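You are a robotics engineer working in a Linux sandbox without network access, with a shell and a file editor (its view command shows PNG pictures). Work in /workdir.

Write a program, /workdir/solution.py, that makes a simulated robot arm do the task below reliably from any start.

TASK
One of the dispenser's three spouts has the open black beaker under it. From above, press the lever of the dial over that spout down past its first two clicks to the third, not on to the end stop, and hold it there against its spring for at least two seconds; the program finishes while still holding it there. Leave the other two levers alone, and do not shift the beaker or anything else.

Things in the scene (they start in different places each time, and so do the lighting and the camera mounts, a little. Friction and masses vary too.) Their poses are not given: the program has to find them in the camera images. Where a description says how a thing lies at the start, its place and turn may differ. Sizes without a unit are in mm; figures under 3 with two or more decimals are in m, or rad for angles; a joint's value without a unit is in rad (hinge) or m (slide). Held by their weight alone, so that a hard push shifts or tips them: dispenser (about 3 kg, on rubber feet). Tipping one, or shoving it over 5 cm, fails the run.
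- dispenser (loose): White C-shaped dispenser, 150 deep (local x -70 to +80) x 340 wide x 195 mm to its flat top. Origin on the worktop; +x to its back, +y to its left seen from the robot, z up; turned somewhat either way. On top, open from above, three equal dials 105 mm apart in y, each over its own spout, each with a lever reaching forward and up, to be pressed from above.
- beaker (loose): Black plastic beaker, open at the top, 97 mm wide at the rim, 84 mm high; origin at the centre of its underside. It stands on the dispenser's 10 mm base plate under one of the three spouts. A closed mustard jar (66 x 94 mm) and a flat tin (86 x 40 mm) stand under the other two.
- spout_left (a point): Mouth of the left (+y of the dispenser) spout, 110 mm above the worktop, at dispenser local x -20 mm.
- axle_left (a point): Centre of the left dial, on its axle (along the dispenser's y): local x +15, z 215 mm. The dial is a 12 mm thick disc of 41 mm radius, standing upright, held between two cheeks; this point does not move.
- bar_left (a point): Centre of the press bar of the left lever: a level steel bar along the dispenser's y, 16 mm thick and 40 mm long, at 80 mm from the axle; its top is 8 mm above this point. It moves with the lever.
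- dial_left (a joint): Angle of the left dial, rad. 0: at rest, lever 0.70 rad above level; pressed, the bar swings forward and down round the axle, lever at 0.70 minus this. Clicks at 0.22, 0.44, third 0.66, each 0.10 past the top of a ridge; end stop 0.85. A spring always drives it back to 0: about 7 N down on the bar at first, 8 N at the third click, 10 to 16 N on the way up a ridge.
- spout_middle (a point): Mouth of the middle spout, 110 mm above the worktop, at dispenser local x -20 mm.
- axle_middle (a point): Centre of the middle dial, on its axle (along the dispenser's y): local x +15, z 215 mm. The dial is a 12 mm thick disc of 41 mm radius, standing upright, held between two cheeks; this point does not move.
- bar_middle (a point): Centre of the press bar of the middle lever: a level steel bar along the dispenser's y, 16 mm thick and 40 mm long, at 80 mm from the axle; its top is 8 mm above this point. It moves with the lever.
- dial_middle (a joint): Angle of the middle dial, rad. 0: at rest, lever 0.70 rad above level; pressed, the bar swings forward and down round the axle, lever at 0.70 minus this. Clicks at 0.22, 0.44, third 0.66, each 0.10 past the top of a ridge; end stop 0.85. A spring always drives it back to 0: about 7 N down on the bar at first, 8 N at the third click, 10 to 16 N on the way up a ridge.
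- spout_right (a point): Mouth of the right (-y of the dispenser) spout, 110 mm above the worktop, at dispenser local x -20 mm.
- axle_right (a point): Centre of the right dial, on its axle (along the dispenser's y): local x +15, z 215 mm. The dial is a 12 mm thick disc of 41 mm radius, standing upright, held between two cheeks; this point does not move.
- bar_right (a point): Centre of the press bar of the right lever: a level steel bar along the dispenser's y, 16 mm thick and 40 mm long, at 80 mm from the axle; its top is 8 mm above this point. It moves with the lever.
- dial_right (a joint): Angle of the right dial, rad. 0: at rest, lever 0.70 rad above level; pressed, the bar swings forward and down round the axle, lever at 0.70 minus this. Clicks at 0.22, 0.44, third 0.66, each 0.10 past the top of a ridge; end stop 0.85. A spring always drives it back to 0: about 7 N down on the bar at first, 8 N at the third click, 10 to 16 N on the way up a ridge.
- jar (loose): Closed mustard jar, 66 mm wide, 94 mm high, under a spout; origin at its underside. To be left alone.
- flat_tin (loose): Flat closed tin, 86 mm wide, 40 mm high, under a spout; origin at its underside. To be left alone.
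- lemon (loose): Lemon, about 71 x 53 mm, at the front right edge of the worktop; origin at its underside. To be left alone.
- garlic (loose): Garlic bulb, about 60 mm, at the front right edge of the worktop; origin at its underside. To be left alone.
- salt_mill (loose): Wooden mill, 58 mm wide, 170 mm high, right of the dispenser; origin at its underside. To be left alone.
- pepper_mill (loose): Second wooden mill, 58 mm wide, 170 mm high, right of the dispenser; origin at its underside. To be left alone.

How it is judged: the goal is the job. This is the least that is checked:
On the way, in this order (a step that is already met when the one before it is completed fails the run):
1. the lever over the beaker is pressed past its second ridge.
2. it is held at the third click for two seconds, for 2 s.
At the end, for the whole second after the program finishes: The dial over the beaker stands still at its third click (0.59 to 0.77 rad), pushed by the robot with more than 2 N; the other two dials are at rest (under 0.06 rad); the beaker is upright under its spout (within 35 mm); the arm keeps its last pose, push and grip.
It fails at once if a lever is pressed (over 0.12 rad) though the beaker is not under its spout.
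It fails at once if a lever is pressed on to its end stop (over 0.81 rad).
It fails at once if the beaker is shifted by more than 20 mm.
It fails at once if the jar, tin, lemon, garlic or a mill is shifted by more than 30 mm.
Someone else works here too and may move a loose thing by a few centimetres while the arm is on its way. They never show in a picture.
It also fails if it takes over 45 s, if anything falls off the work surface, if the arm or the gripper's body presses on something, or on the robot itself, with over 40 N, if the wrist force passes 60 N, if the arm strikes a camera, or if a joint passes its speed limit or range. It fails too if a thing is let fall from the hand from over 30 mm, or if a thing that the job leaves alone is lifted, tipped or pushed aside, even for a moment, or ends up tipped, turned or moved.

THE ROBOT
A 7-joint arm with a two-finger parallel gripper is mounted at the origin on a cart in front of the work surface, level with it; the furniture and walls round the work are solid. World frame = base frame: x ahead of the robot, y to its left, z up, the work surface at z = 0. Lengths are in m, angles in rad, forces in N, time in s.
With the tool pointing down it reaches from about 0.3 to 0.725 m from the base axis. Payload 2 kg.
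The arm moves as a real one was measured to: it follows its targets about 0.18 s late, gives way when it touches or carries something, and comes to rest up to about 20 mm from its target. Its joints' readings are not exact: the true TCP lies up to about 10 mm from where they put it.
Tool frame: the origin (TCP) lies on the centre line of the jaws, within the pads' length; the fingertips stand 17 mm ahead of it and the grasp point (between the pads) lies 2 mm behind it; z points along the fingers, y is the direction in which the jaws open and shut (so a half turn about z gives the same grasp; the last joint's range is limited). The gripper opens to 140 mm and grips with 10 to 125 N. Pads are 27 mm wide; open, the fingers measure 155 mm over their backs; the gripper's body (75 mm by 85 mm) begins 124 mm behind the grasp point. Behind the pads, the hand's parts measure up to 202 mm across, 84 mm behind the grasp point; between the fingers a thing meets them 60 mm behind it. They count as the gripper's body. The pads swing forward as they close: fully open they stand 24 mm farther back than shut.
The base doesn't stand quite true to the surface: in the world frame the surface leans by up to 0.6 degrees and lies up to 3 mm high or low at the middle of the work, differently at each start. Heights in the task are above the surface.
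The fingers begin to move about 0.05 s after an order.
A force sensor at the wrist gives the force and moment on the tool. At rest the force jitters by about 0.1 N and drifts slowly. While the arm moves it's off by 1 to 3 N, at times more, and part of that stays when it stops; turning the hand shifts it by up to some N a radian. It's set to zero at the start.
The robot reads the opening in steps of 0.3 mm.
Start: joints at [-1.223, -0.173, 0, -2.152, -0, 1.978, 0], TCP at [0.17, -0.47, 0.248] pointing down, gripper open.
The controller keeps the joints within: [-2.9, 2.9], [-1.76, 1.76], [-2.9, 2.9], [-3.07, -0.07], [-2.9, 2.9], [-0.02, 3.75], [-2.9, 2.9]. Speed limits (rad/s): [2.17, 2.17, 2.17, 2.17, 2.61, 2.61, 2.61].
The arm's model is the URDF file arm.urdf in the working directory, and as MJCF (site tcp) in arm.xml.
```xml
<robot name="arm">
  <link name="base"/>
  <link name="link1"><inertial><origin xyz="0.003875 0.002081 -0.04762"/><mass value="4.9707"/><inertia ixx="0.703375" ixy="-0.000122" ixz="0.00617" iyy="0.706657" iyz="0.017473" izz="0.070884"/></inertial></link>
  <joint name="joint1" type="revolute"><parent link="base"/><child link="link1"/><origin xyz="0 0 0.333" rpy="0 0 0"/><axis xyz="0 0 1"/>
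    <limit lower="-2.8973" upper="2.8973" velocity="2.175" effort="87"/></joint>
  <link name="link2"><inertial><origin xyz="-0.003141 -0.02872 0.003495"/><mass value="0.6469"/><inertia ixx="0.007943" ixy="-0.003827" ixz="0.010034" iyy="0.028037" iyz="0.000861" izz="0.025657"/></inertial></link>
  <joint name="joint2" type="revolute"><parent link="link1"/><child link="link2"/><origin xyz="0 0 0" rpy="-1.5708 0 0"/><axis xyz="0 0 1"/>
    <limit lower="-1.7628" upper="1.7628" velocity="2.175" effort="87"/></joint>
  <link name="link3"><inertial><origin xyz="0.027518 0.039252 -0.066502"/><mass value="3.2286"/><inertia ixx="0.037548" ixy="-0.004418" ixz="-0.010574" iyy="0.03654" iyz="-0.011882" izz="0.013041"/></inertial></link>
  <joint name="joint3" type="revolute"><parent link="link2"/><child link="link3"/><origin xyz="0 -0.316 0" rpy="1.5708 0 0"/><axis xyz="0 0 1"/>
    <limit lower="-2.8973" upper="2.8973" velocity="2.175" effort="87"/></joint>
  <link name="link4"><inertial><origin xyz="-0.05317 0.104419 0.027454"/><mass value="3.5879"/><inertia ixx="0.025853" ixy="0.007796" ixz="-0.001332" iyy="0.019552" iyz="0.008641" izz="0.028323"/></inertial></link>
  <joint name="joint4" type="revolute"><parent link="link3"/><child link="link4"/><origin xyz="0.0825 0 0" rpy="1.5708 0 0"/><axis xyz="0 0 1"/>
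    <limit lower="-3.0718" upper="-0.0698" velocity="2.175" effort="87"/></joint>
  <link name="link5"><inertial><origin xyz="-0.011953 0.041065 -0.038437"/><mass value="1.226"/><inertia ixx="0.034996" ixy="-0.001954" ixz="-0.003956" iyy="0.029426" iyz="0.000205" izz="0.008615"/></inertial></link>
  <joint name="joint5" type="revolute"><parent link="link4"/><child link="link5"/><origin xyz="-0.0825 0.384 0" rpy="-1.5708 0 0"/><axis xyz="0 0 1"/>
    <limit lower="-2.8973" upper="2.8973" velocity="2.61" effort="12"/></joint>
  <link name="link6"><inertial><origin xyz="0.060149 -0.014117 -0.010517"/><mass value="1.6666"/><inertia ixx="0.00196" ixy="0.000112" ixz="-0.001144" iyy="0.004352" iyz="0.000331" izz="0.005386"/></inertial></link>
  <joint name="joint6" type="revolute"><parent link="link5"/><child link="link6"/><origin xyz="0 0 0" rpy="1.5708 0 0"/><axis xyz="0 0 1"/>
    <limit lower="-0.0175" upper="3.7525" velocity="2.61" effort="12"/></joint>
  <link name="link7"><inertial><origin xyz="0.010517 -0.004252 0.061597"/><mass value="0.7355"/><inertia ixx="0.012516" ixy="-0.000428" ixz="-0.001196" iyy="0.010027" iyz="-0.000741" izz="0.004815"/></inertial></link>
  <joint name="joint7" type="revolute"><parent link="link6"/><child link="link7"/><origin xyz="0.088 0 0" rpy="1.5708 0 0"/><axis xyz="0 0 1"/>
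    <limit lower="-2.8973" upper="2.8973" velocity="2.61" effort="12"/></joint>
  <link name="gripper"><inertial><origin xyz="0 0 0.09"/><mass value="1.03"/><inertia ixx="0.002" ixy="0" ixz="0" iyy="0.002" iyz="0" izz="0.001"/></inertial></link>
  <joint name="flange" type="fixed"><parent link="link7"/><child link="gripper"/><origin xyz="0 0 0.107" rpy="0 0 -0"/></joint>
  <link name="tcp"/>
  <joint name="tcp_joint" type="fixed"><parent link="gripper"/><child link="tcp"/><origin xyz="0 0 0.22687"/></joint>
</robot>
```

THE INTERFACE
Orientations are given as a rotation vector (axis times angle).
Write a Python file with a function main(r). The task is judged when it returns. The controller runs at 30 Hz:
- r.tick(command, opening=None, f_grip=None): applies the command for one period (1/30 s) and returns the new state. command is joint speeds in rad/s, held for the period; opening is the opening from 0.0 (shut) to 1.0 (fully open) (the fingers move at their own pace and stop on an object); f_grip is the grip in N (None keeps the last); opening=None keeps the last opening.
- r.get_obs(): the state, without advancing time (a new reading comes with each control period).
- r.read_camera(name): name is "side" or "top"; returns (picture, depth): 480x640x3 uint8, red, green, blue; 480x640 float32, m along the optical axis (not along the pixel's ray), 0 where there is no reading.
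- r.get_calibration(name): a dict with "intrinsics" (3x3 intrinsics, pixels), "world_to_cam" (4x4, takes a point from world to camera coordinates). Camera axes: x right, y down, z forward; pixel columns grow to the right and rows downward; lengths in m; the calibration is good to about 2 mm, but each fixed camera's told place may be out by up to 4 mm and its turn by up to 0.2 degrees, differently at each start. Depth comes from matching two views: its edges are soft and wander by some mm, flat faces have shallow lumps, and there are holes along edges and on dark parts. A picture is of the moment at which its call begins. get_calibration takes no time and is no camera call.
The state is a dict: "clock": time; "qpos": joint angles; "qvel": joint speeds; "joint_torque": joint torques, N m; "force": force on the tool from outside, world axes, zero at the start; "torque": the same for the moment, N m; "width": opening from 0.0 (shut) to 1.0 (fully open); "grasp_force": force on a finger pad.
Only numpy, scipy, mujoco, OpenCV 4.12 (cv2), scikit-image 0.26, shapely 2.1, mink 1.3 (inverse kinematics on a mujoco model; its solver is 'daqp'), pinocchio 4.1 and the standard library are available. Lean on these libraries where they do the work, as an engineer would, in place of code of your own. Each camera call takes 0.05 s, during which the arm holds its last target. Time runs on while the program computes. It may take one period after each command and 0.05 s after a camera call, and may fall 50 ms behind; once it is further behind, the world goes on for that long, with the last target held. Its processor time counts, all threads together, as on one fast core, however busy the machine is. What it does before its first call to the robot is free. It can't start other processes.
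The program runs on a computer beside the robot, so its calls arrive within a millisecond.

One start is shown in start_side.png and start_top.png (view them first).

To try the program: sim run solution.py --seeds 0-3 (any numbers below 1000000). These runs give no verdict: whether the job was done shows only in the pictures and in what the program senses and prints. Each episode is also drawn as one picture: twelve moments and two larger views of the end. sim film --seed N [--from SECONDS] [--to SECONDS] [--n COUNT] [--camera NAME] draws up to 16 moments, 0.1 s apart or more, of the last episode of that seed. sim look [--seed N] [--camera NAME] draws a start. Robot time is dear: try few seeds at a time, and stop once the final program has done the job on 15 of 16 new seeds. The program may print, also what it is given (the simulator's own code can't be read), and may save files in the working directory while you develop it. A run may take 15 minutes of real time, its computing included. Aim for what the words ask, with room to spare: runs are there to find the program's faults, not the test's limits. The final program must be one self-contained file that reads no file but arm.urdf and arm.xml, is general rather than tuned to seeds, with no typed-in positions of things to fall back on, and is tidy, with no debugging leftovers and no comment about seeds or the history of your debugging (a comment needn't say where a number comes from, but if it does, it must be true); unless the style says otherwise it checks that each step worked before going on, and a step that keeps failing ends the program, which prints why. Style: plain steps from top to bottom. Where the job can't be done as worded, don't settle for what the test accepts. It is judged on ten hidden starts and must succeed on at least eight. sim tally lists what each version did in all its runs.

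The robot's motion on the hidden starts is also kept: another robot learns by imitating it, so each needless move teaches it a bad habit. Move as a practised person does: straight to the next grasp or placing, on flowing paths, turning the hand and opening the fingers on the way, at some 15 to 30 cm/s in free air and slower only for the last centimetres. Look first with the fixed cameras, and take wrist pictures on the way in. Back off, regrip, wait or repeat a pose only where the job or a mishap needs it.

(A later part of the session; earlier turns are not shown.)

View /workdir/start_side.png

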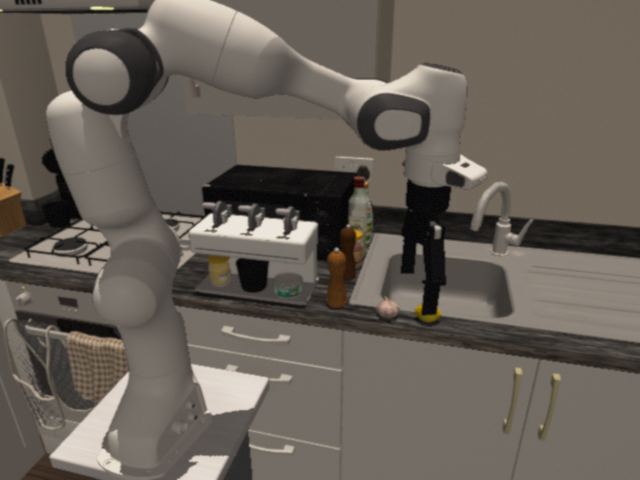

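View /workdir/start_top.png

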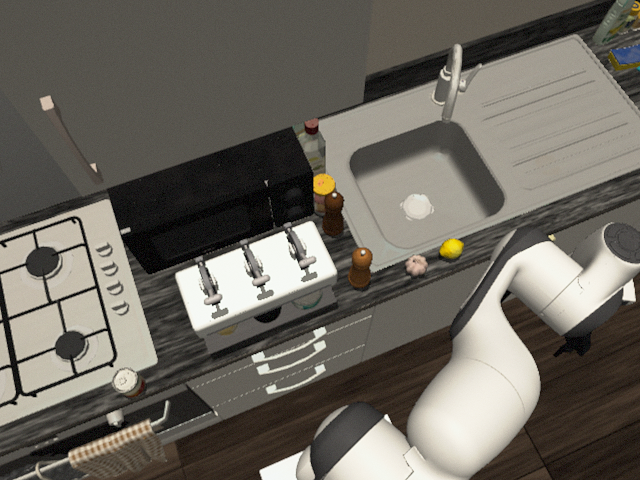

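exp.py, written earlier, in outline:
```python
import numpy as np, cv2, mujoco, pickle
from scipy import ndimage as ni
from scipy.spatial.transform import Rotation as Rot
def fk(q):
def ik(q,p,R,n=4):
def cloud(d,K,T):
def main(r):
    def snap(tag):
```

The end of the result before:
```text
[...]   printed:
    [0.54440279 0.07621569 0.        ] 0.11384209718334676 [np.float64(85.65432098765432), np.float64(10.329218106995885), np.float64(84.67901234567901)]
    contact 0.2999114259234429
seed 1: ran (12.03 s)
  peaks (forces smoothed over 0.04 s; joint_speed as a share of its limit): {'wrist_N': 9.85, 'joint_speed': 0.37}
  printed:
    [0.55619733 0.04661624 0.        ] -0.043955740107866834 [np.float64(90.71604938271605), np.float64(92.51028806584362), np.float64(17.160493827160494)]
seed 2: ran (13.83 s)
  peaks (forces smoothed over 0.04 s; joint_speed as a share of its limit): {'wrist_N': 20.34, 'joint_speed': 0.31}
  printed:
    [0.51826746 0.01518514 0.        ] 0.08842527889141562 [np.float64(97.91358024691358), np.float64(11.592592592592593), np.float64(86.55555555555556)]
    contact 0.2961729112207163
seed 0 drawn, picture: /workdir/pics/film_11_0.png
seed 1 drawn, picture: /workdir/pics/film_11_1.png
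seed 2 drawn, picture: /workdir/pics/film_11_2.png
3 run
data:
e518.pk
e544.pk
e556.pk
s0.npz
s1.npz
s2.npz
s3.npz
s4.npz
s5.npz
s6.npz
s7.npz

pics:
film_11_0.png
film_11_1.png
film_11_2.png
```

```bash
cd /workdir; cat > v2.py <<'E'
import numpy as np,cv2,pickle
np.set_printoptions(precision=2,suppress=True,linewidth=200)
rows=[]
for f in("e544","e556","e518"):
    d=pickle.load(open(f"data/{f}.pk","rb"))
    for cam,sl in(("top",np.s_[170:370,130:390]),("side",np.s_[120:320,140:400])):
        rows.append(np.hstack([cv2.resize(s[3][sl][...,::-1],None,fx=1.25,fy=1.25) for s in d["shots"] if s[1]==cam]))
    if f!="e518":
      for i,(ph,q,ob,pc,p,R) in enumerate(d["log"]):
        if i%(3 if ph==3 and f=="e544" else 10)==0:print(ph,round(ob["clock"],2),pc*1000,p*1000,ob["force"],ob["torque"]*100,R[:2,2]*57.3)
cv2.imwrite("a.png",np.vstack(rows))
E
python v2.py
```

View /workdir/a.png

View /workdir/pics/film_11_1.png

```text
0 0.13 [ 170.33 -469.81  247.82] [ 169.89 -468.62  246.66] [-0.06 -0.08  0.07] [-0.24  0.38 -0.04] [-0.06  0.17]
0 0.47 [ 176.61 -467.61  248.57] [ 170.01 -468.57  246.65] [-0.42 -0.31 -0.2 ] [-2.25  3.44  0.1 ] [-0.06  0.18]
0 0.8 [ 207.15 -455.49  252.32] [ 184.77 -462.95  246.65] [-1.29  0.16 -0.87] [-3.06  7.18 -0.42] [-0.07  0.17]
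0 1.13 [ 267.08 -424.31  260.03] [ 230.24 -442.68  247.25] [-0.3   0.79 -0.71] [-2.95  9.57  0.07] [-0.05  0.1 ]
0 1.47 [ 345.71 -364.72  271.33] [ 303.46 -401.    255.44] [-1.   -0.53 -0.75] [-5.65  7.45  0.13] [ 0.18 -0.25]
0 1.8 [ 421.89 -274.79  284.86] [ 385.39 -326.21  267.82] [-3.01  0.57 -0.8 ] [-8.87  3.82  1.88] [ 0.23 -0.21]
0 2.23 [ 475.59 -166.78  298.74] [ 468.91 -192.63  285.26] [-1.41  2.93  0.91] [27.11 -7.47  4.69] [ 0.25 -0.15]
0 2.57 [500.03 -63.33 310.99] [ 493.08 -118.5   293.99] [-2.76 -2.07  0.69] [-16.59   6.97   1.52] [ 0.17 -0.11]
0 3.0 [503.6   14.73 319.99] [506.89 -22.32 305.19] [-4.37 -4.39  0.49] [-21.82   9.94   1.29] [ 0.18 -0.08]
0 3.43 [500.27  57.88 324.98] [505.61  42.37 312.74] [-3.96 -1.97  0.56] [-17.84  12.18   2.96] [ 0.21 -0.06]
0 3.77 [498.55  70.61 326.46] [502.87  67.68 315.64] [-3.66 -1.69  0.09] [-7.29 12.41  3.87] [ 0.2  -0.05]
1 4.1 [498.5   70.97 326.5 ] [502.34  71.45 316.2 ] [-3.93 -1.96 -0.22] [-14.91  11.34   3.93] [ 0.2  -0.05]
1 4.43 [498.5   70.97 326.5 ] [502.33  71.45 316.19] [-4.   -1.68 -0.28] [-13.19  10.93   3.48] [ 0.2  -0.05]
2 4.77 [496.84  70.75 330.8 ] [501.95  71.4  316.66] [-4.17 -2.29 -0.4 ] [-13.25  10.83   3.51] [ 0.14 -0.06]
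2 5.1 [494.99  70.54 335.81] [499.71  70.86 323.23] [-4.38 -1.78 -0.62] [-13.1   11.03   4.38] [ 0.06 -0.07]
2 5.43 [494.56  70.81 336.66] [498.63  70.44 326.56] [-3.75 -1.79 -0.28] [-13.78  10.32   3.61] [ 0.07 -0.02]
2 5.77 [494.58  71.11 336.62] [498.35  70.63 326.53] [-3.67 -1.94 -0.34] [-13.83  10.17   3.73] [ 0.02 -0.  ]
3 6.03 [494.64  71.2  335.94] [498.31  70.68 326.54] [-3.66 -1.87 -0.3 ] [-14.15  10.51   3.37] [0.01 0.  ]
3 6.13 [494.69  71.21 333.94] [498.31  70.67 326.53] [-3.76 -1.88 -0.3 ] [-13.68   9.82   3.48] [0.01 0.  ]
3 6.23 [494.75  71.23 331.94] [498.32  70.67 326.53] [-3.75 -1.88 -0.25] [-14.06  10.55   3.1 ] [0.01 0.  ]
3 6.33 [494.8   71.24 329.94] [498.31  70.66 326.53] [-3.68 -1.9  -0.34] [-14.     9.95   3.39] [0.01 0.  ]
3 6.43 [494.85  71.25 327.94] [498.32  70.65 326.54] [-3.75 -1.89 -0.28] [-13.64  10.16   3.51] [0.01 0.  ]
3 6.53 [494.9   71.26 325.94] [498.23  70.64 326.41] [-3.92 -2.15 -0.13] [-13.66   9.11   3.61] [-0.  0.]
3 6.63 [494.95  71.28 323.94] [497.62  70.54 325.53] [-3.85 -1.74 -0.08] [-13.32   8.76   3.7 ] [-0.11 -0.01]
3 6.73 [495.    71.29 321.94] [496.53  70.38 323.94] [-3.77 -1.89 -0.05] [-13.17   8.77   3.44] [-0.29 -0.04]
3 6.83 [495.05  71.3  319.94] [495.24  70.2  322.08] [-3.63 -2.   -0.09] [-13.     8.89   3.45] [-0.51 -0.07]
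3 6.93 [495.1   71.31 317.94] [493.93  70.   320.21] [-3.79 -1.5   0.5 ] [-12.16   7.79   4.08] [-0.74 -0.1 ]
3 7.03 [495.15  71.32 315.94] [492.98  69.87 318.41] [-3.53 -2.41 -0.18] [-13.98   8.1    4.24] [-0.9  -0.12]
3 7.13 [495.2   71.34 313.94] [492.73  69.83 316.57] [-4.21 -1.42  0.56] [-12.08   7.28   4.22] [-0.93 -0.13]
3 7.23 [495.26  71.35 311.94] [492.68  69.82 314.63] [-3.61 -0.96 -0.28] [-11.76   5.87   3.27] [-0.94 -0.13]
3 7.33 [495.31  71.36 309.94] [492.65  69.82 312.66] [-3.48 -2.16 -0.32] [-13.92   6.75   3.76] [-0.93 -0.13]
3 7.43 [495.36  71.37 307.93] [492.63  69.82 310.68] [-3.75 -1.67 -0.17] [-14.47   5.67   3.43] [-0.93 -0.13]
3 7.53 [495.41  71.38 305.93] [492.6   69.81 308.73] [-3.3  -1.39 -0.14] [-12.84   5.12   2.78] [-0.92 -0.13]
3 7.63 [495.46  71.39 303.93] [492.56  69.81 306.78] [-3.68 -1.55 -0.39] [-12.43   5.84   2.82] [-0.91 -0.13]
3 7.73 [495.51  71.41 301.93] [492.52  69.8  304.84] [-3.73 -1.07 -0.21] [-12.57   5.57   3.05] [-0.9  -0.12]
3 7.83 [495.56  71.42 299.93] [492.5   69.79 302.9 ] [-3.52 -1.42 -0.01] [-12.14   6.4    3.39] [-0.9  -0.12]
3 7.93 [495.61  71.43 297.92] [492.51  69.8  300.94] [-3.56 -0.93  0.15] [-12.79   5.8    3.36] [-0.89 -0.12]
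3 8.03 [495.64  71.44 295.92] [492.54  69.82 300.  ] [-5.3  -2.27  3.72] [-21.65  53.     3.8 ] [-0.88 -0.12]
3 8.13 [495.76  71.46 293.92] [492.55  69.81 299.99] [-4.88 -1.98  4.16] [-17.74  56.29   3.86] [-0.88 -0.12]
3 8.23 [495.8   71.47 291.91] [492.57  69.82 299.95] [-5.2  -1.96  5.25] [-20.05  68.68   4.4 ] [-0.87 -0.12]
3 8.33 [495.79  71.47 289.91] [492.58  69.82 299.88] [-5.77 -2.34  6.67] [-21.98  86.51   4.08] [-0.87 -0.12]
3 8.43 [495.78  71.48 287.91] [492.59  69.82 299.81] [-6.45 -2.28  8.07] [-23.58 105.65   4.42] [-0.87 -0.12]
3 8.53 [495.77  71.48 285.9 ] [492.6   69.83 299.74] [-6.81 -2.12  9.43] [-25.84 122.26   4.46] [-0.86 -0.12]
3 8.63 [495.77  71.49 283.9 ] [492.59  69.83 299.65] [-7.23 -2.6  10.2 ] [-27.66 140.92   4.75] [-0.87 -0.12]
3 8.73 [495.51  71.46 281.89] [492.13  69.78 299.03] [-7.66 -2.27 11.63] [-30.55 170.94   5.12] [-0.94 -0.13]
3 8.83 [494.7   71.38 279.88] [491.16  69.69 297.84] [-8.88 -2.25 12.12] [-32.4  193.09   5.13] [-1.08 -0.15]
3 8.93 [494.08  71.31 277.87] [490.69  69.64 297.33] [-8.9  -2.32 13.42] [-32.04 185.99   4.94] [-1.09 -0.15]
3 9.03 [493.99  71.31 275.86] [490.51  69.63 297.14] [-8.84 -2.78 14.61] [-32.45 190.52   5.78] [-0.98 -0.14]
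3 9.13 [493.88  71.3  273.86] [490.25  69.61 296.87] [-8.94 -2.71 14.4 ] [-33.01 193.74   5.8 ] [-0.88 -0.12]
3 9.23 [493.48  71.26 271.85] [489.79  69.58 296.28] [-9.48 -2.59 16.05] [-35.14 210.15   5.61] [-0.83 -0.11]
3 9.33 [493.33  71.25 269.84] [489.58  69.55 296.03] [-9.36 -2.54 17.11] [-33.11 217.47   5.37] [-0.73 -0.1 ]
3 9.43 [493.22  71.24 267.83] [489.41  69.55 295.83] [-9.71 -2.52 18.16] [-34.93 225.32   6.31] [-0.63 -0.08]
3 9.53 [493.12  71.24 265.83] [489.26  69.54 295.64] [-9.69 -2.73 18.73] [-35.91 233.86   5.16] [-0.53 -0.07]
3 9.63 [492.64  71.19 263.82] [487.97  69.39 294.  ] [-9.79 -3.11 16.93] [-34.86 258.75   6.03] [-0.65 -0.09]
3 9.73 [490.06  70.91 261.79] [484.38  69.04 289.  ] [-11.14  -2.76  12.85] [-35.36 281.51   5.  ] [-1.2  -0.17]
3 9.83 [486.31  70.51 259.75] [480.14  68.66 281.88] [-11.94  -2.19  17.02] [-36.28 310.97   5.81] [-1.81 -0.25]
3 9.93 [484.25  70.29 257.73] [478.41  68.51 278.92] [-11.07  -2.25  14.6 ] [-32.32 263.33   5.57] [-1.9  -0.27]
3 10.03 [483.25  70.18 255.72] [476.78  68.37 275.72] [-10.29  -1.1   11.31] [-26.96 246.33   5.88] [-1.86 -0.26]
3 10.13 [481.88  70.04 253.7 ] [474.9   68.2  271.32] [-9.37 -1.47  9.08] [-19.11 231.94   4.21] [-1.94 -0.27]
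3 10.23 [480.56  69.9  251.68] [473.27  68.09 266.67] [-11.02  -1.75  10.85] [-27.79 234.88   5.12] [-2.07 -0.29]
3 10.33 [479.94  69.83 249.67] [472.72  68.06 265.26] [-9.53 -2.57 12.32] [-27.99 229.27   5.51] [-2.   -0.28]
3 10.43 [480.01  69.85 247.66] [472.64  68.05 265.23] [-9.65 -2.27 13.06] [-24.66 228.34   5.2 ] [-1.77 -0.25]
3 10.53 [480.01  69.85 245.65] [472.51  68.04 264.97] [-10.01  -2.29  14.1 ] [-25.85 237.04   5.31] [-1.59 -0.22]
3 10.63 [480.    69.85 243.64] [472.4   68.04 264.69] [-10.14  -2.6   15.19] [-25.98 247.86   5.33] [-1.48 -0.21]
3 10.73 [479.99  69.86 241.63] [472.31  68.04 264.41] [-10.55  -2.5   16.19] [-27.45 258.09   5.44] [-1.4 -0.2]
3 10.83 [479.83  69.84 239.62] [471.74  67.99 262.47] [-10.35  -2.54  12.45] [-21.66 234.76   5.25] [-1.42 -0.2 ]
3 10.93 [479.29  69.79 237.61] [470.71  67.93 258.35] [-9.39 -2.75 10.23] [-20.6  216.89   4.99] [-1.48 -0.21]
3 11.03 [478.8   69.74 235.6 ] [469.77  67.89 253.54] [-8.71 -2.51  9.09] [-14.09 193.98   4.98] [-1.5  -0.21]
4 11.2 [478.8   69.74 235.6 ] [469.07  67.88 248.09] [-9.46 -1.54  8.65] [-14.7  186.64   5.24] [-1.44 -0.2 ]
4 11.53 [478.8   69.74 235.6 ] [468.99  67.88 247.26] [-9.32 -2.05  9.25] [-15.28 188.78   4.91] [-1.43 -0.2 ]
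4 11.87 [478.8   69.74 235.6 ] [468.99  67.87 247.26] [-9.33 -2.08  9.16] [-14.69 188.73   5.02] [-1.43 -0.2 ]
4 12.2 [478.8   69.74 235.6 ] [468.99  67.87 247.26] [-9.15 -1.97  9.12] [-14.8  189.25   5.07] [-1.43 -0.2 ]
0 0.13 [ 170.33 -469.81  247.82] [ 169.9  -468.62  246.66] [-0.06  0.04 -0.04] [-0.11  0.21 -0.18] [-0.06  0.17]
0 0.47 [ 177.41 -467.67  248.59] [ 170.04 -468.55  246.64] [-0.25  0.2   0.12] [-1.19  3.58 -0.48] [-0.06  0.18]
0 0.8 [ 211.91 -455.5   252.39] [ 186.22 -462.36  246.65] [-0.79 -0.64  0.12] [-3.18  6.86 -0.99] [-0.07  0.17]
0 1.13 [ 279.87 -422.47  260.2 ] [ 236.49 -440.73  248.63] [-1.72  0.5  -0.87] [-4.19  7.28  0.28] [ 0.03 -0.05]
0 1.47 [ 369.09 -356.06  271.6 ] [ 318.54 -393.66  259.32] [ 1.12  1.7  -1.73] [-4.81  4.1   1.48] [ 0.45 -0.56]
0 1.8 [ 454.24 -252.32  285.18] [ 410.15 -308.74  271.68] [-0.68  2.41  2.3 ] [-5.57 -1.77  2.53] [ 0.59 -0.47]
0 2.23 [ 510.81 -125.47  299.04] [ 499.64 -153.61  289.  ] [ 5.84  5.49 -0.86] [ 35.69 -17.88   5.78] [ 0.69 -0.25]
0 2.57 [531.15  -3.48 311.2 ] [521.   -73.82 302.18] [ 1.52  1.4  -1.47] [-15.86  -1.62   2.79] [ 0.78 -0.62]
0 3.0 [527.36  88.11 320.09] [529.22  42.95 308.65] [-0.27  0.56 -0.44] [-14.65  -1.47   3.46] [ 0.66 -0.46]
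0 3.43 [518.37 138.38 325.  ] [520.63 117.91 316.65] [1.53 1.94 0.71] [-7.14 -0.34  4.64] [ 0.77 -0.35]
0 3.77 [514.76 153.13 326.46] [514.71 146.39 319.45] [ 0.94  3.94 -0.62] [4.84 2.77 6.  ] [ 0.77 -0.31]
1 4.1 [514.66 153.54 326.5 ] [513.76 150.89 319.99] [0.73 2.66 0.03] [-3.35 -0.31  4.6 ] [ 0.76 -0.31]
1 4.43 [514.66 153.54 326.5 ] [513.81 150.91 319.9 ] [0.78 2.65 0.13] [-3.49  0.03  4.97] [ 0.75 -0.31]
2 4.77 [514.96 154.66 329.24] [513.62 150.84 320.3 ] [ 0.8   2.73 -0.01] [-2.21  0.38  4.52] [ 0.68 -0.33]
2 5.1 [515.48 156.68 332.3 ] [514.36 150.63 324.45] [0.96 2.85 0.09] [-3.15 -1.67  5.03] [ 0.36 -0.39]
2 5.43 [515.35 158.15 333.03] [515.13 152.59 326.13] [ 1.01  2.46 -0.01] [-3.03 -2.72  4.63] [ 0.09 -0.17]
2 5.77 [514.99 158.45 333.22] [515.11 153.5  326.38] [0.56 2.57 0.23] [-3.53 -2.45  4.13] [-0.01 -0.05]
3 6.2 [514.96 158.46 329.25] [515.05 153.62 326.27] [0.34 2.72 0.43] [-3.67 -2.48  4.01] [-0.04 -0.02]
3 6.53 [515.11 158.47 322.58] [515.   153.61 322.41] [ 1.15  2.64 -0.03] [-3.82 -4.34  4.11] [-0.44 -0.13]
3 6.87 [515.26 158.48 315.91] [514.88 153.57 317.72] [ 1.5   3.13 -0.04] [-2.26 -6.82  4.65] [-0.91 -0.28]
3 7.2 [515.41 158.49 309.23] [514.   153.3  311.98] [ 0.46  2.61 -0.29] [-2.28 -7.52  4.14] [-1.27 -0.38]
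3 7.53 [515.56 158.5  302.56] [514.15 153.33 305.23] [ 0.53  2.43 -0.03] [-1.91 -7.3   4.62] [-1.28 -0.39]
3 7.87 [515.71 158.5  295.87] [514.28 153.35 298.58] [ 0.73  2.59 -0.03] [-1.39 -8.07  4.67] [-1.28 -0.39]
3 8.2 [515.86 158.51 289.18] [514.41 153.38 291.89] [ 1.16  3.31 -0.17] [-2.05 -7.64  4.67] [-1.28 -0.39]
3 8.53 [516.01 158.51 282.49] [514.54 153.41 285.21] [0.48 2.7  0.02] [-2.19 -7.58  4.55] [-1.28 -0.38]
3 8.87 [516.15 158.51 275.79] [514.68 153.43 278.52] [0.49 2.27 0.29] [-2.59 -8.37  4.21] [-1.28 -0.38]
3 9.2 [516.3  158.5  269.09] [514.81 153.47 271.83] [1.37 2.6  0.63] [-2.65 -8.2   4.55] [-1.28 -0.38]
4 9.53 [516.35 158.5  267.08] [514.77 153.44 266.01] [ 0.78  2.61 -0.15] [-2.12 -8.38  4.69] [-1.32 -0.39]
4 9.87 [516.35 158.5  267.08] [514.76 153.44 265.72] [1.02 2.6  0.18] [-2.43 -8.51  4.54] [-1.32 -0.39]
4 10.2 [516.35 158.5  267.08] [514.76 153.45 265.72] [1.07 2.59 0.3 ] [-2.29 -8.1   4.88] [-1.32 -0.39]
4 10.53 [516.35 158.5  267.08] [514.77 153.44 265.72] [1.1  2.61 0.14] [-2.09 -7.94  4.59] [-1.32 -0.39]
```

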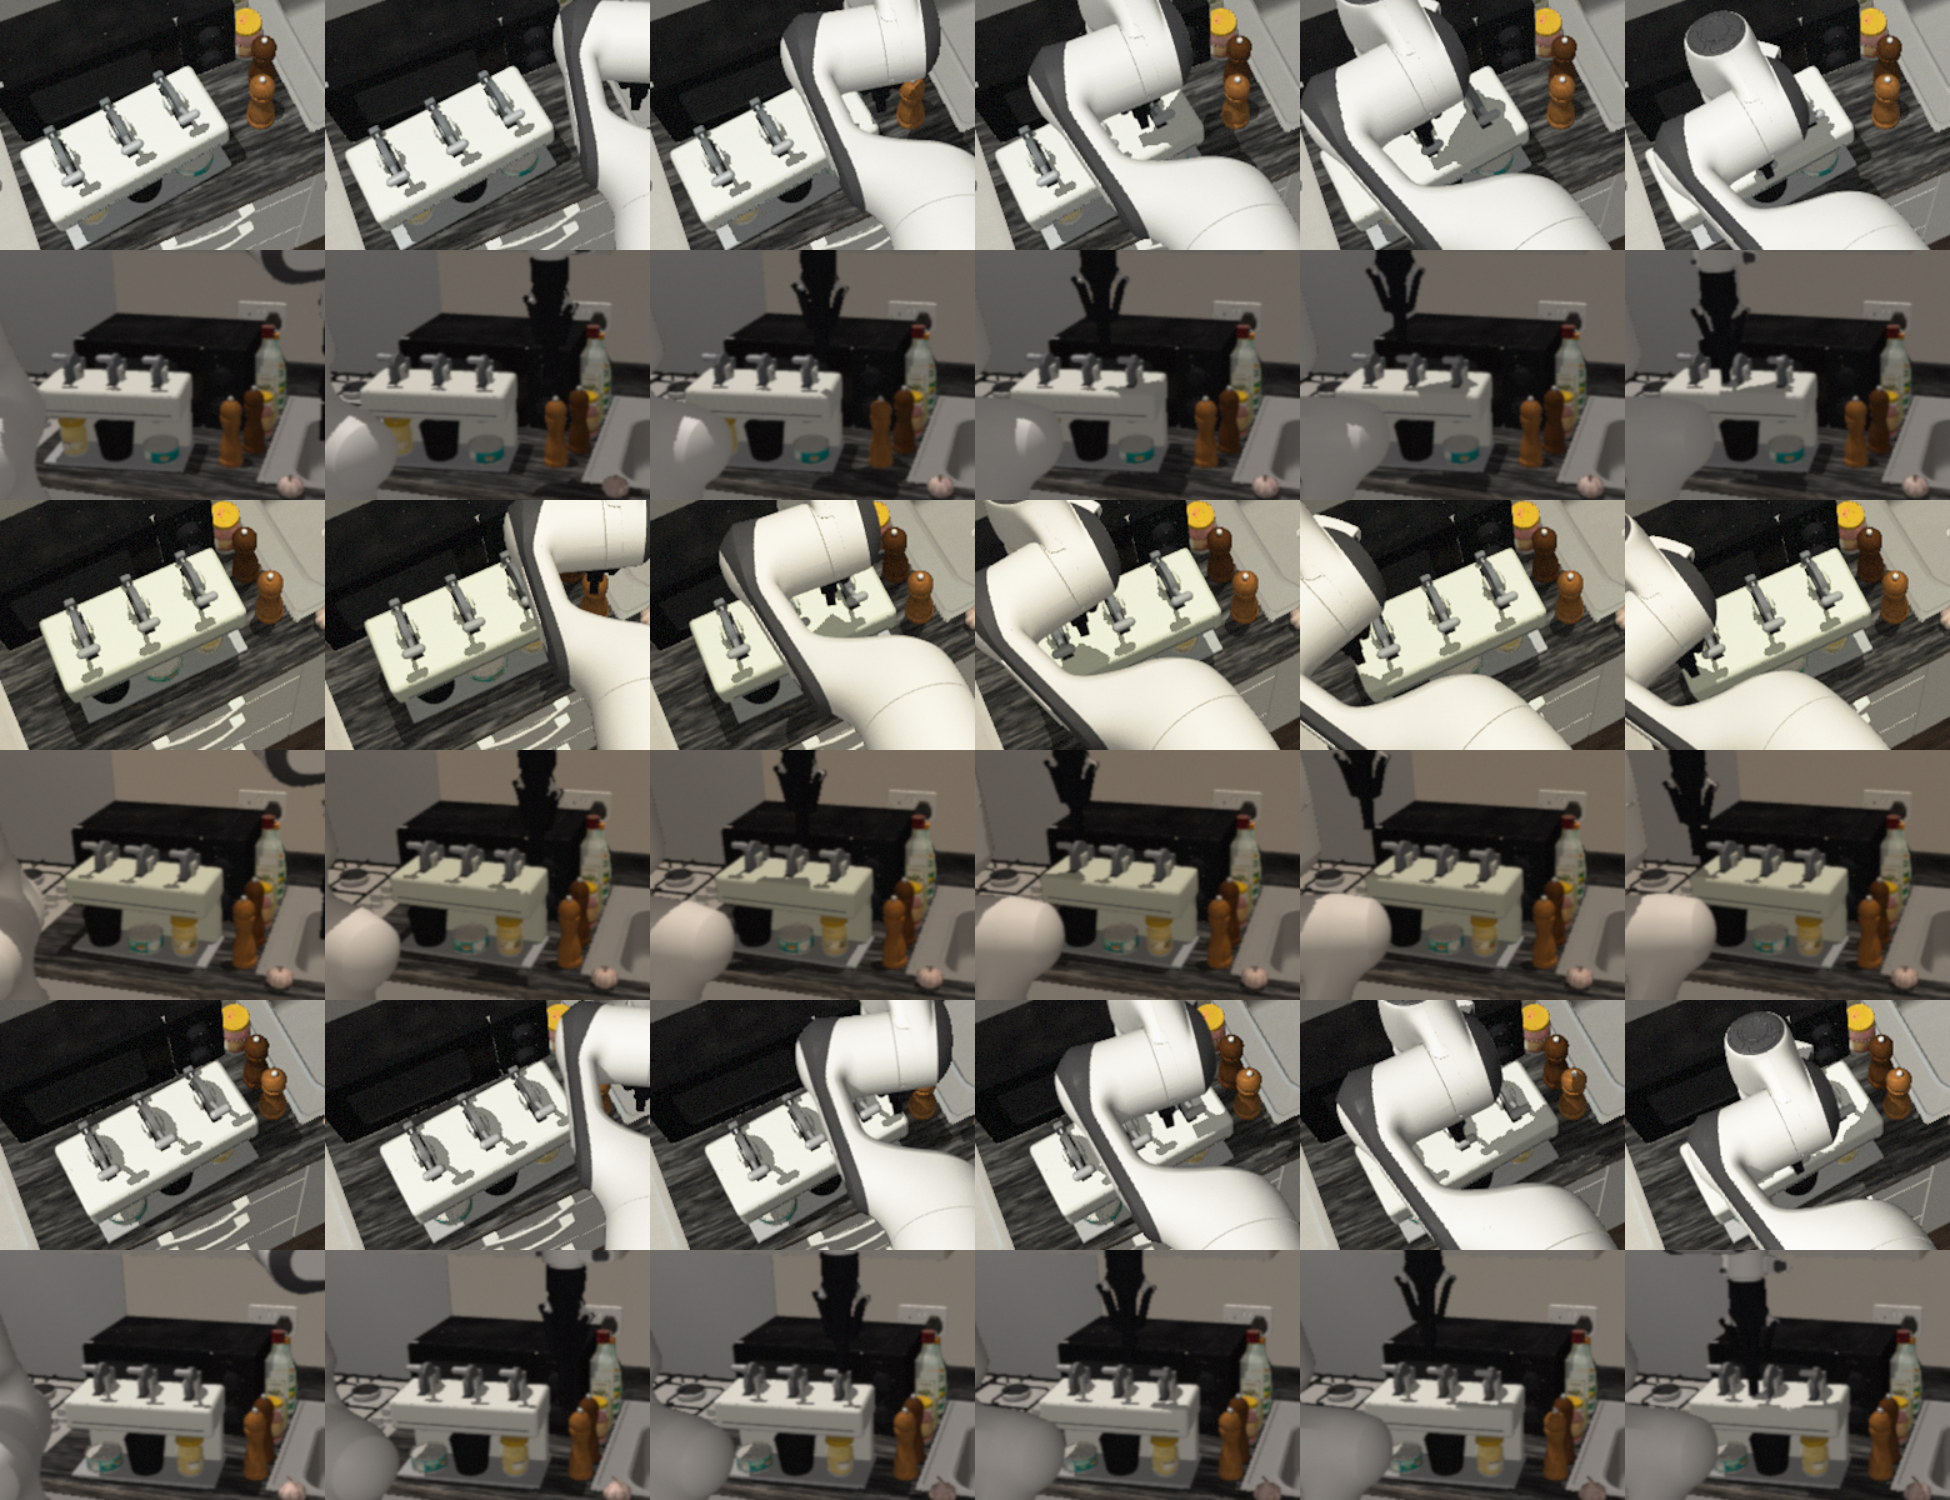

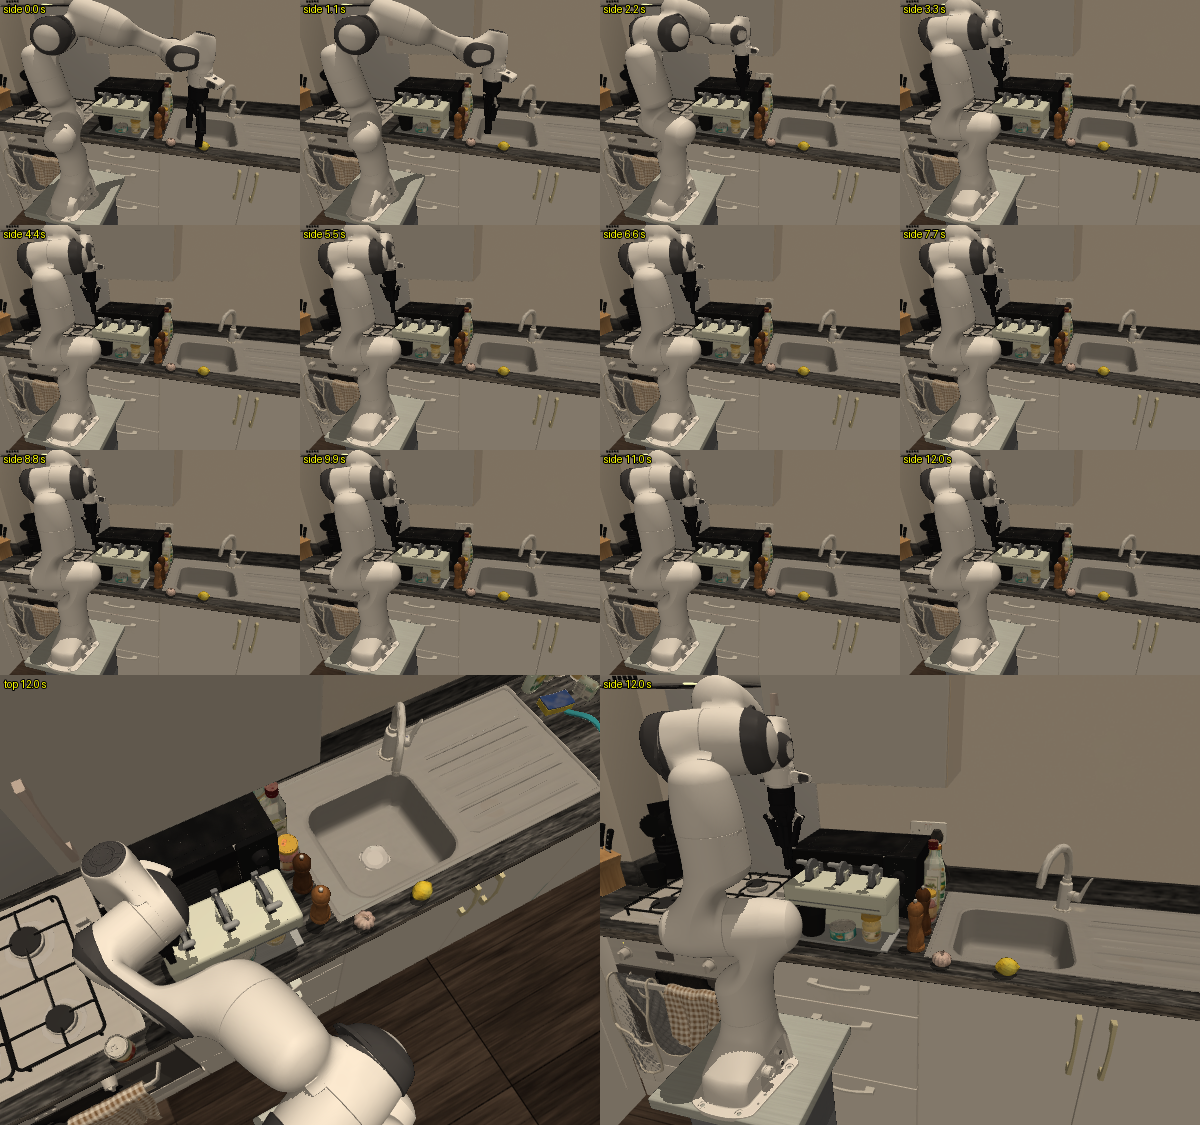

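```bash
cd /workdir; cat > v3.py <<'E'
import numpy as np,cv2,pickle
from exp import fk,cloud
rows=[]
def proj(c,P):
    p=(P@c["world_to_cam"][:3,:3].T+c["world_to_cam"][:3,3])@c["intrinsics"].T;return p[...,:2]/p[...,2:]
for f in("e544","e556","e518"):
    d=pickle.load(open(f"data/{f}.pk","rb"));row=[]
    for tag,n,ob,im,de in d["shots"]:
        if (tag,n) not in(("way84","top"),("hover","top"),("hover","side"),("end","side")):continue
        c=d["cal"][n];p,R=fk(ob["qpos"]);u,v=proj(c,p).astype(int);h=24;S=8
        ims=[(255*(im[...,::-1]/255)**.6).astype(np.uint8)]
        if (tag,n)==("hover","top"):
            P=cloud(de,c["intrinsics"],c["world_to_cam"]);z=cv2.applyColorMap(np.clip((P[...,2]-.18)/.22*255,0,255).astype(np.uint8),cv2.COLORMAP_TURBO);z[de==0]=0;ims.append(z)
            np.set_printoptions(linewidth=200);print(im[v-8:v+12,u-10:u+12].max(2))
        for x in ims:
            x=cv2.resize(x[v-h:v+h,u-h:u+h],None,fx=S,fy=S,interpolation=cv2.INTER_NEAREST)
            for zz in(.017,-.03):
              q=proj(c,p+np.array([[a*.0135,b*.0075,zz] for a,b in((1,1),(1,-1),(-1,-1),(-1,1))])@R.T)
              cv2.polylines(x,[((q-[u-h,v-h]+.5)*S).astype(np.int32)],True,(0,0,255))
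            row.append(x)
    rows.append(np.hstack(row))
cv2.imwrite("a.png",np.vstack(rows))
E
python v3.py
```

View /workdir/a.png

```text
[[134 130 128 126 121 123 123 130 116  86  42  28   6  62 188 251 244 239 241 241 240 240]
 [127 124 120 123 122 125 120  97  78  36   9  17  14  22 136 233 246 240 240 240 240 242]
 [123 126 124 125 120  95  77  39  11   9  21  10  12   6  55 181 249 242 240 240 239 240]
 [128 127 120  93  78  37  12  22   9  17  18  18  25  24   6 128 232 244 240 241 241 241]
 [117  96  79  31   9  21  23   6  18  12  18  24  18  21  15  66 186 246 242 241 240 241]
 [ 83  42  28  18  11  13  24   8  15  20  20  17  12  16  15  75 187 248 242 240 240 240]
 [ 34  13  22  18  15  17   0  21  22   6  16  18  17  12  48  99 165 228 243 241 240 241]
 [ 58   2  17  24  21  16  20  23  16  22  15  19   9  31  82 129 123 191 247 243 240 241]
 [145  29  15   4  19  14  26  20  13  15  26  19   3  43  98 134 129 159 227 243 241 240]
 [218 127   0  10  14  21  10  16  16  12  12  19  15  35  93 127 124 126 185 244 240 240]
 [237 179  29   7  19  25  13   5  19  14  17  16  15  29  80 128 129 123 183 246 241 239]
 [244 220 135  12  12  12  28  18  15  19  22   6  14   7  64 106 168 187 181 245 242 241]
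 [228 234 155  34  13  21  16  20  13  21  19  19  13  11  42  94 195 244 229 245 244 243]
 [174 174 130  78  16  34  34  24  14  25  15  23  20  16  30  90 169 234 244 223 226 239]
 [159 129 125 105  39  34  48  13  11   8  16   2  14  23  16  60 108 150 186 134 146 185]
 [204 132 133 105  48  20  37  33  12  17  20  15  15  13   7  37  81  95  91  90  86  97]
 [238 191 133 113  88  43  20  42  16  23  13  19  12  21   0  25  63 101  95  98 100  98]
 [244 233 150 115 112  85  19  35  31  15  22  14  17  17  17  16  64 106 105 103 104 100]
 [241 241 221 194 216 190  92  37  43  19  13  21  20  11  23  60  90 107 109 108 102  97]
 [241 243 241 240 247 245 192  33  51  33  15   7  22  57  81  99 109 109 103 102  96  95]]
[[130 122 122 123 123 120 116 105  83  46  10  12  18  11  15  13  17  17   6 153 233 172]
 [125 118 119 119 121 114 109  79  34  15  12   8  14  10  12  10  13  13  47 180 234 141]
 [122 118 119 116 118 111  77  38   4  14  13   9  24  41   9   1   2  47 146 232 238 186]
 [121 120 113 113 107  70  30  13  18  12  13  61 127 132  62  94 140 202 227 242 245 227]
 [115 113 113  97  64   7  16  14  13  17   5  81 187 230 203 215 229 245 242 241 232 179]
 [114 107  82  52   0  22  19   6  13  15  15  63 185 251 244 243 239 240 239 237 233 187]
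 [106  78  36  14   6  25  11   1  22  18   8  22 151 238 242 238 239 238 239 239 242 227]
 [ 76  33  14  15  19  19   6  23  22  11  18   2 101 209 243 239 238 237 239 237 239 235]
 [ 33  19  16  13  15  17  15   7  25  23  16   0  53 176 248 241 238 239 237 239 239 242]
 [ 10  18  15  19  17  17  18   9  22  21  24  16   7 128 227 243 238 239 239 237 239 239]
 [ 23  14  16  20  14  13  20  25  19  10   1  13   5  72 188 243 240 238 238 238 238 240]
 [ 23  14   9  16  26  17  15  13  17  21  18  14   4 102 209 242 239 240 239 238 237 238]
 [ 11   7  17  18  23   8  14  22  16  15  23  18   0 150 242 242 238 238 238 239 238 235]
 [ 22  19  17  16  16  18  18   8  25  15  18  15  11 131 233 244 240 239 238 238 239 238]
 [  9   9  19  20   9  16  15  18   6  14  25  20   6  60 179 244 239 239 240 238 240 239]
 [ 14  14   9  10  17  15  17  16  22  15  17  14  15  21 170 249 239 238 236 239 238 237]
 [ 36  35  30  26  23  15  24  18  11  18   7  11  18   0 126 229 243 238 239 239 238 238]
 [ 48  46  47  47  42  12   9  11   3  18  14  10   6  15  46 177 247 241 238 239 240 236]
 [ 44  49  59  62  68  48  14  11  22   8  16  19  16  21   7 125 228 242 239 240 237 238]
 [ 56  60  66  72  72  65  24  15   2  12  14   8  15  15   0  77 192 245 240 237 238 238]]
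[[142 139 137 131 125 121 112 112 107 110 120 108 101 104 100 101 113 126 127 130 190 249]
 [133 129 125 121 118 110 107 107 107 111 119 105  95  74  83 116 129 136 133 129 161 230]
 [124 117 114 112 109 105 108 105 104 100  92  74  61  28  45 105 138 134 135 132 127 190]
 [114 109 109 108 107 105 103 101  96  77  60  31  20  14  24  82 125 134 135 133 132 163]
 [108 107 105 102 102  99  91  73  64  31   2  20  25  17  16  71 129 133 138 135 132 128]
 [106  96 103 102  96  77  62  25   1  10   7  23  25  10  44 105 138 137 134 134 134 133]
 [101 100  90  76  61  27  11  18  10   2  20  19  21  20  79 130 134 133 130 132 136 132]
 [ 77  68  52  27  11  20  20   9  12  14  20  11   5  49 105 141 136 135 129 135 137 133]
 [188   7   0   9  22  15   3  13  15   8  12   0  21  62 113 129 137 133 135 132 133 132]
 [247  90   8  13  23   0   0  19  17  19  15   9   1  63 109 117 139 136 132 133 135 134]
 [249 212  30  14  17  15  20   6  18  16  12  22  13  48  94 126 131 134 136 134 135 135]
 [218 230  85   2  18  20  15  16  21  14   6  13  13  35  98 134 135 136 135 136 138 140]
 [182 176 122  51   7   4   5  11  25  11  23  17  14  28  98 142 137 137 131 117 109 113]
 [193 150 131  79  31  15  19   9   6  13  15  22   9   9  69 124 136 118 106  95  83  80]
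 [225 171 124  84  53  15  17  23  11  20  17  19  10   6  35  86 112  90  86  90  96  95]
 [242 217 136 105  78  41  22  20  24  10   6  11  18  23  23  58  92  93  94 101 103  99]
 [244 238 182 142 173 178  12  13  21  16   5  20  21  10   4  46  91  97 103 104 108 103]
 [242 241 234 222 237 235  86  22  12   3   2   9  11  18  53  78  91 106 106 104 102 102]
 [242 243 244 245 246 244 189  54  22   5  18  10  70 131 158 146 122 142 100 102 100  93]
 [242 242 242 242 243 246 236 139 123  52  30 111 167 186 199 179 158 165 116  92  84  77]]
```

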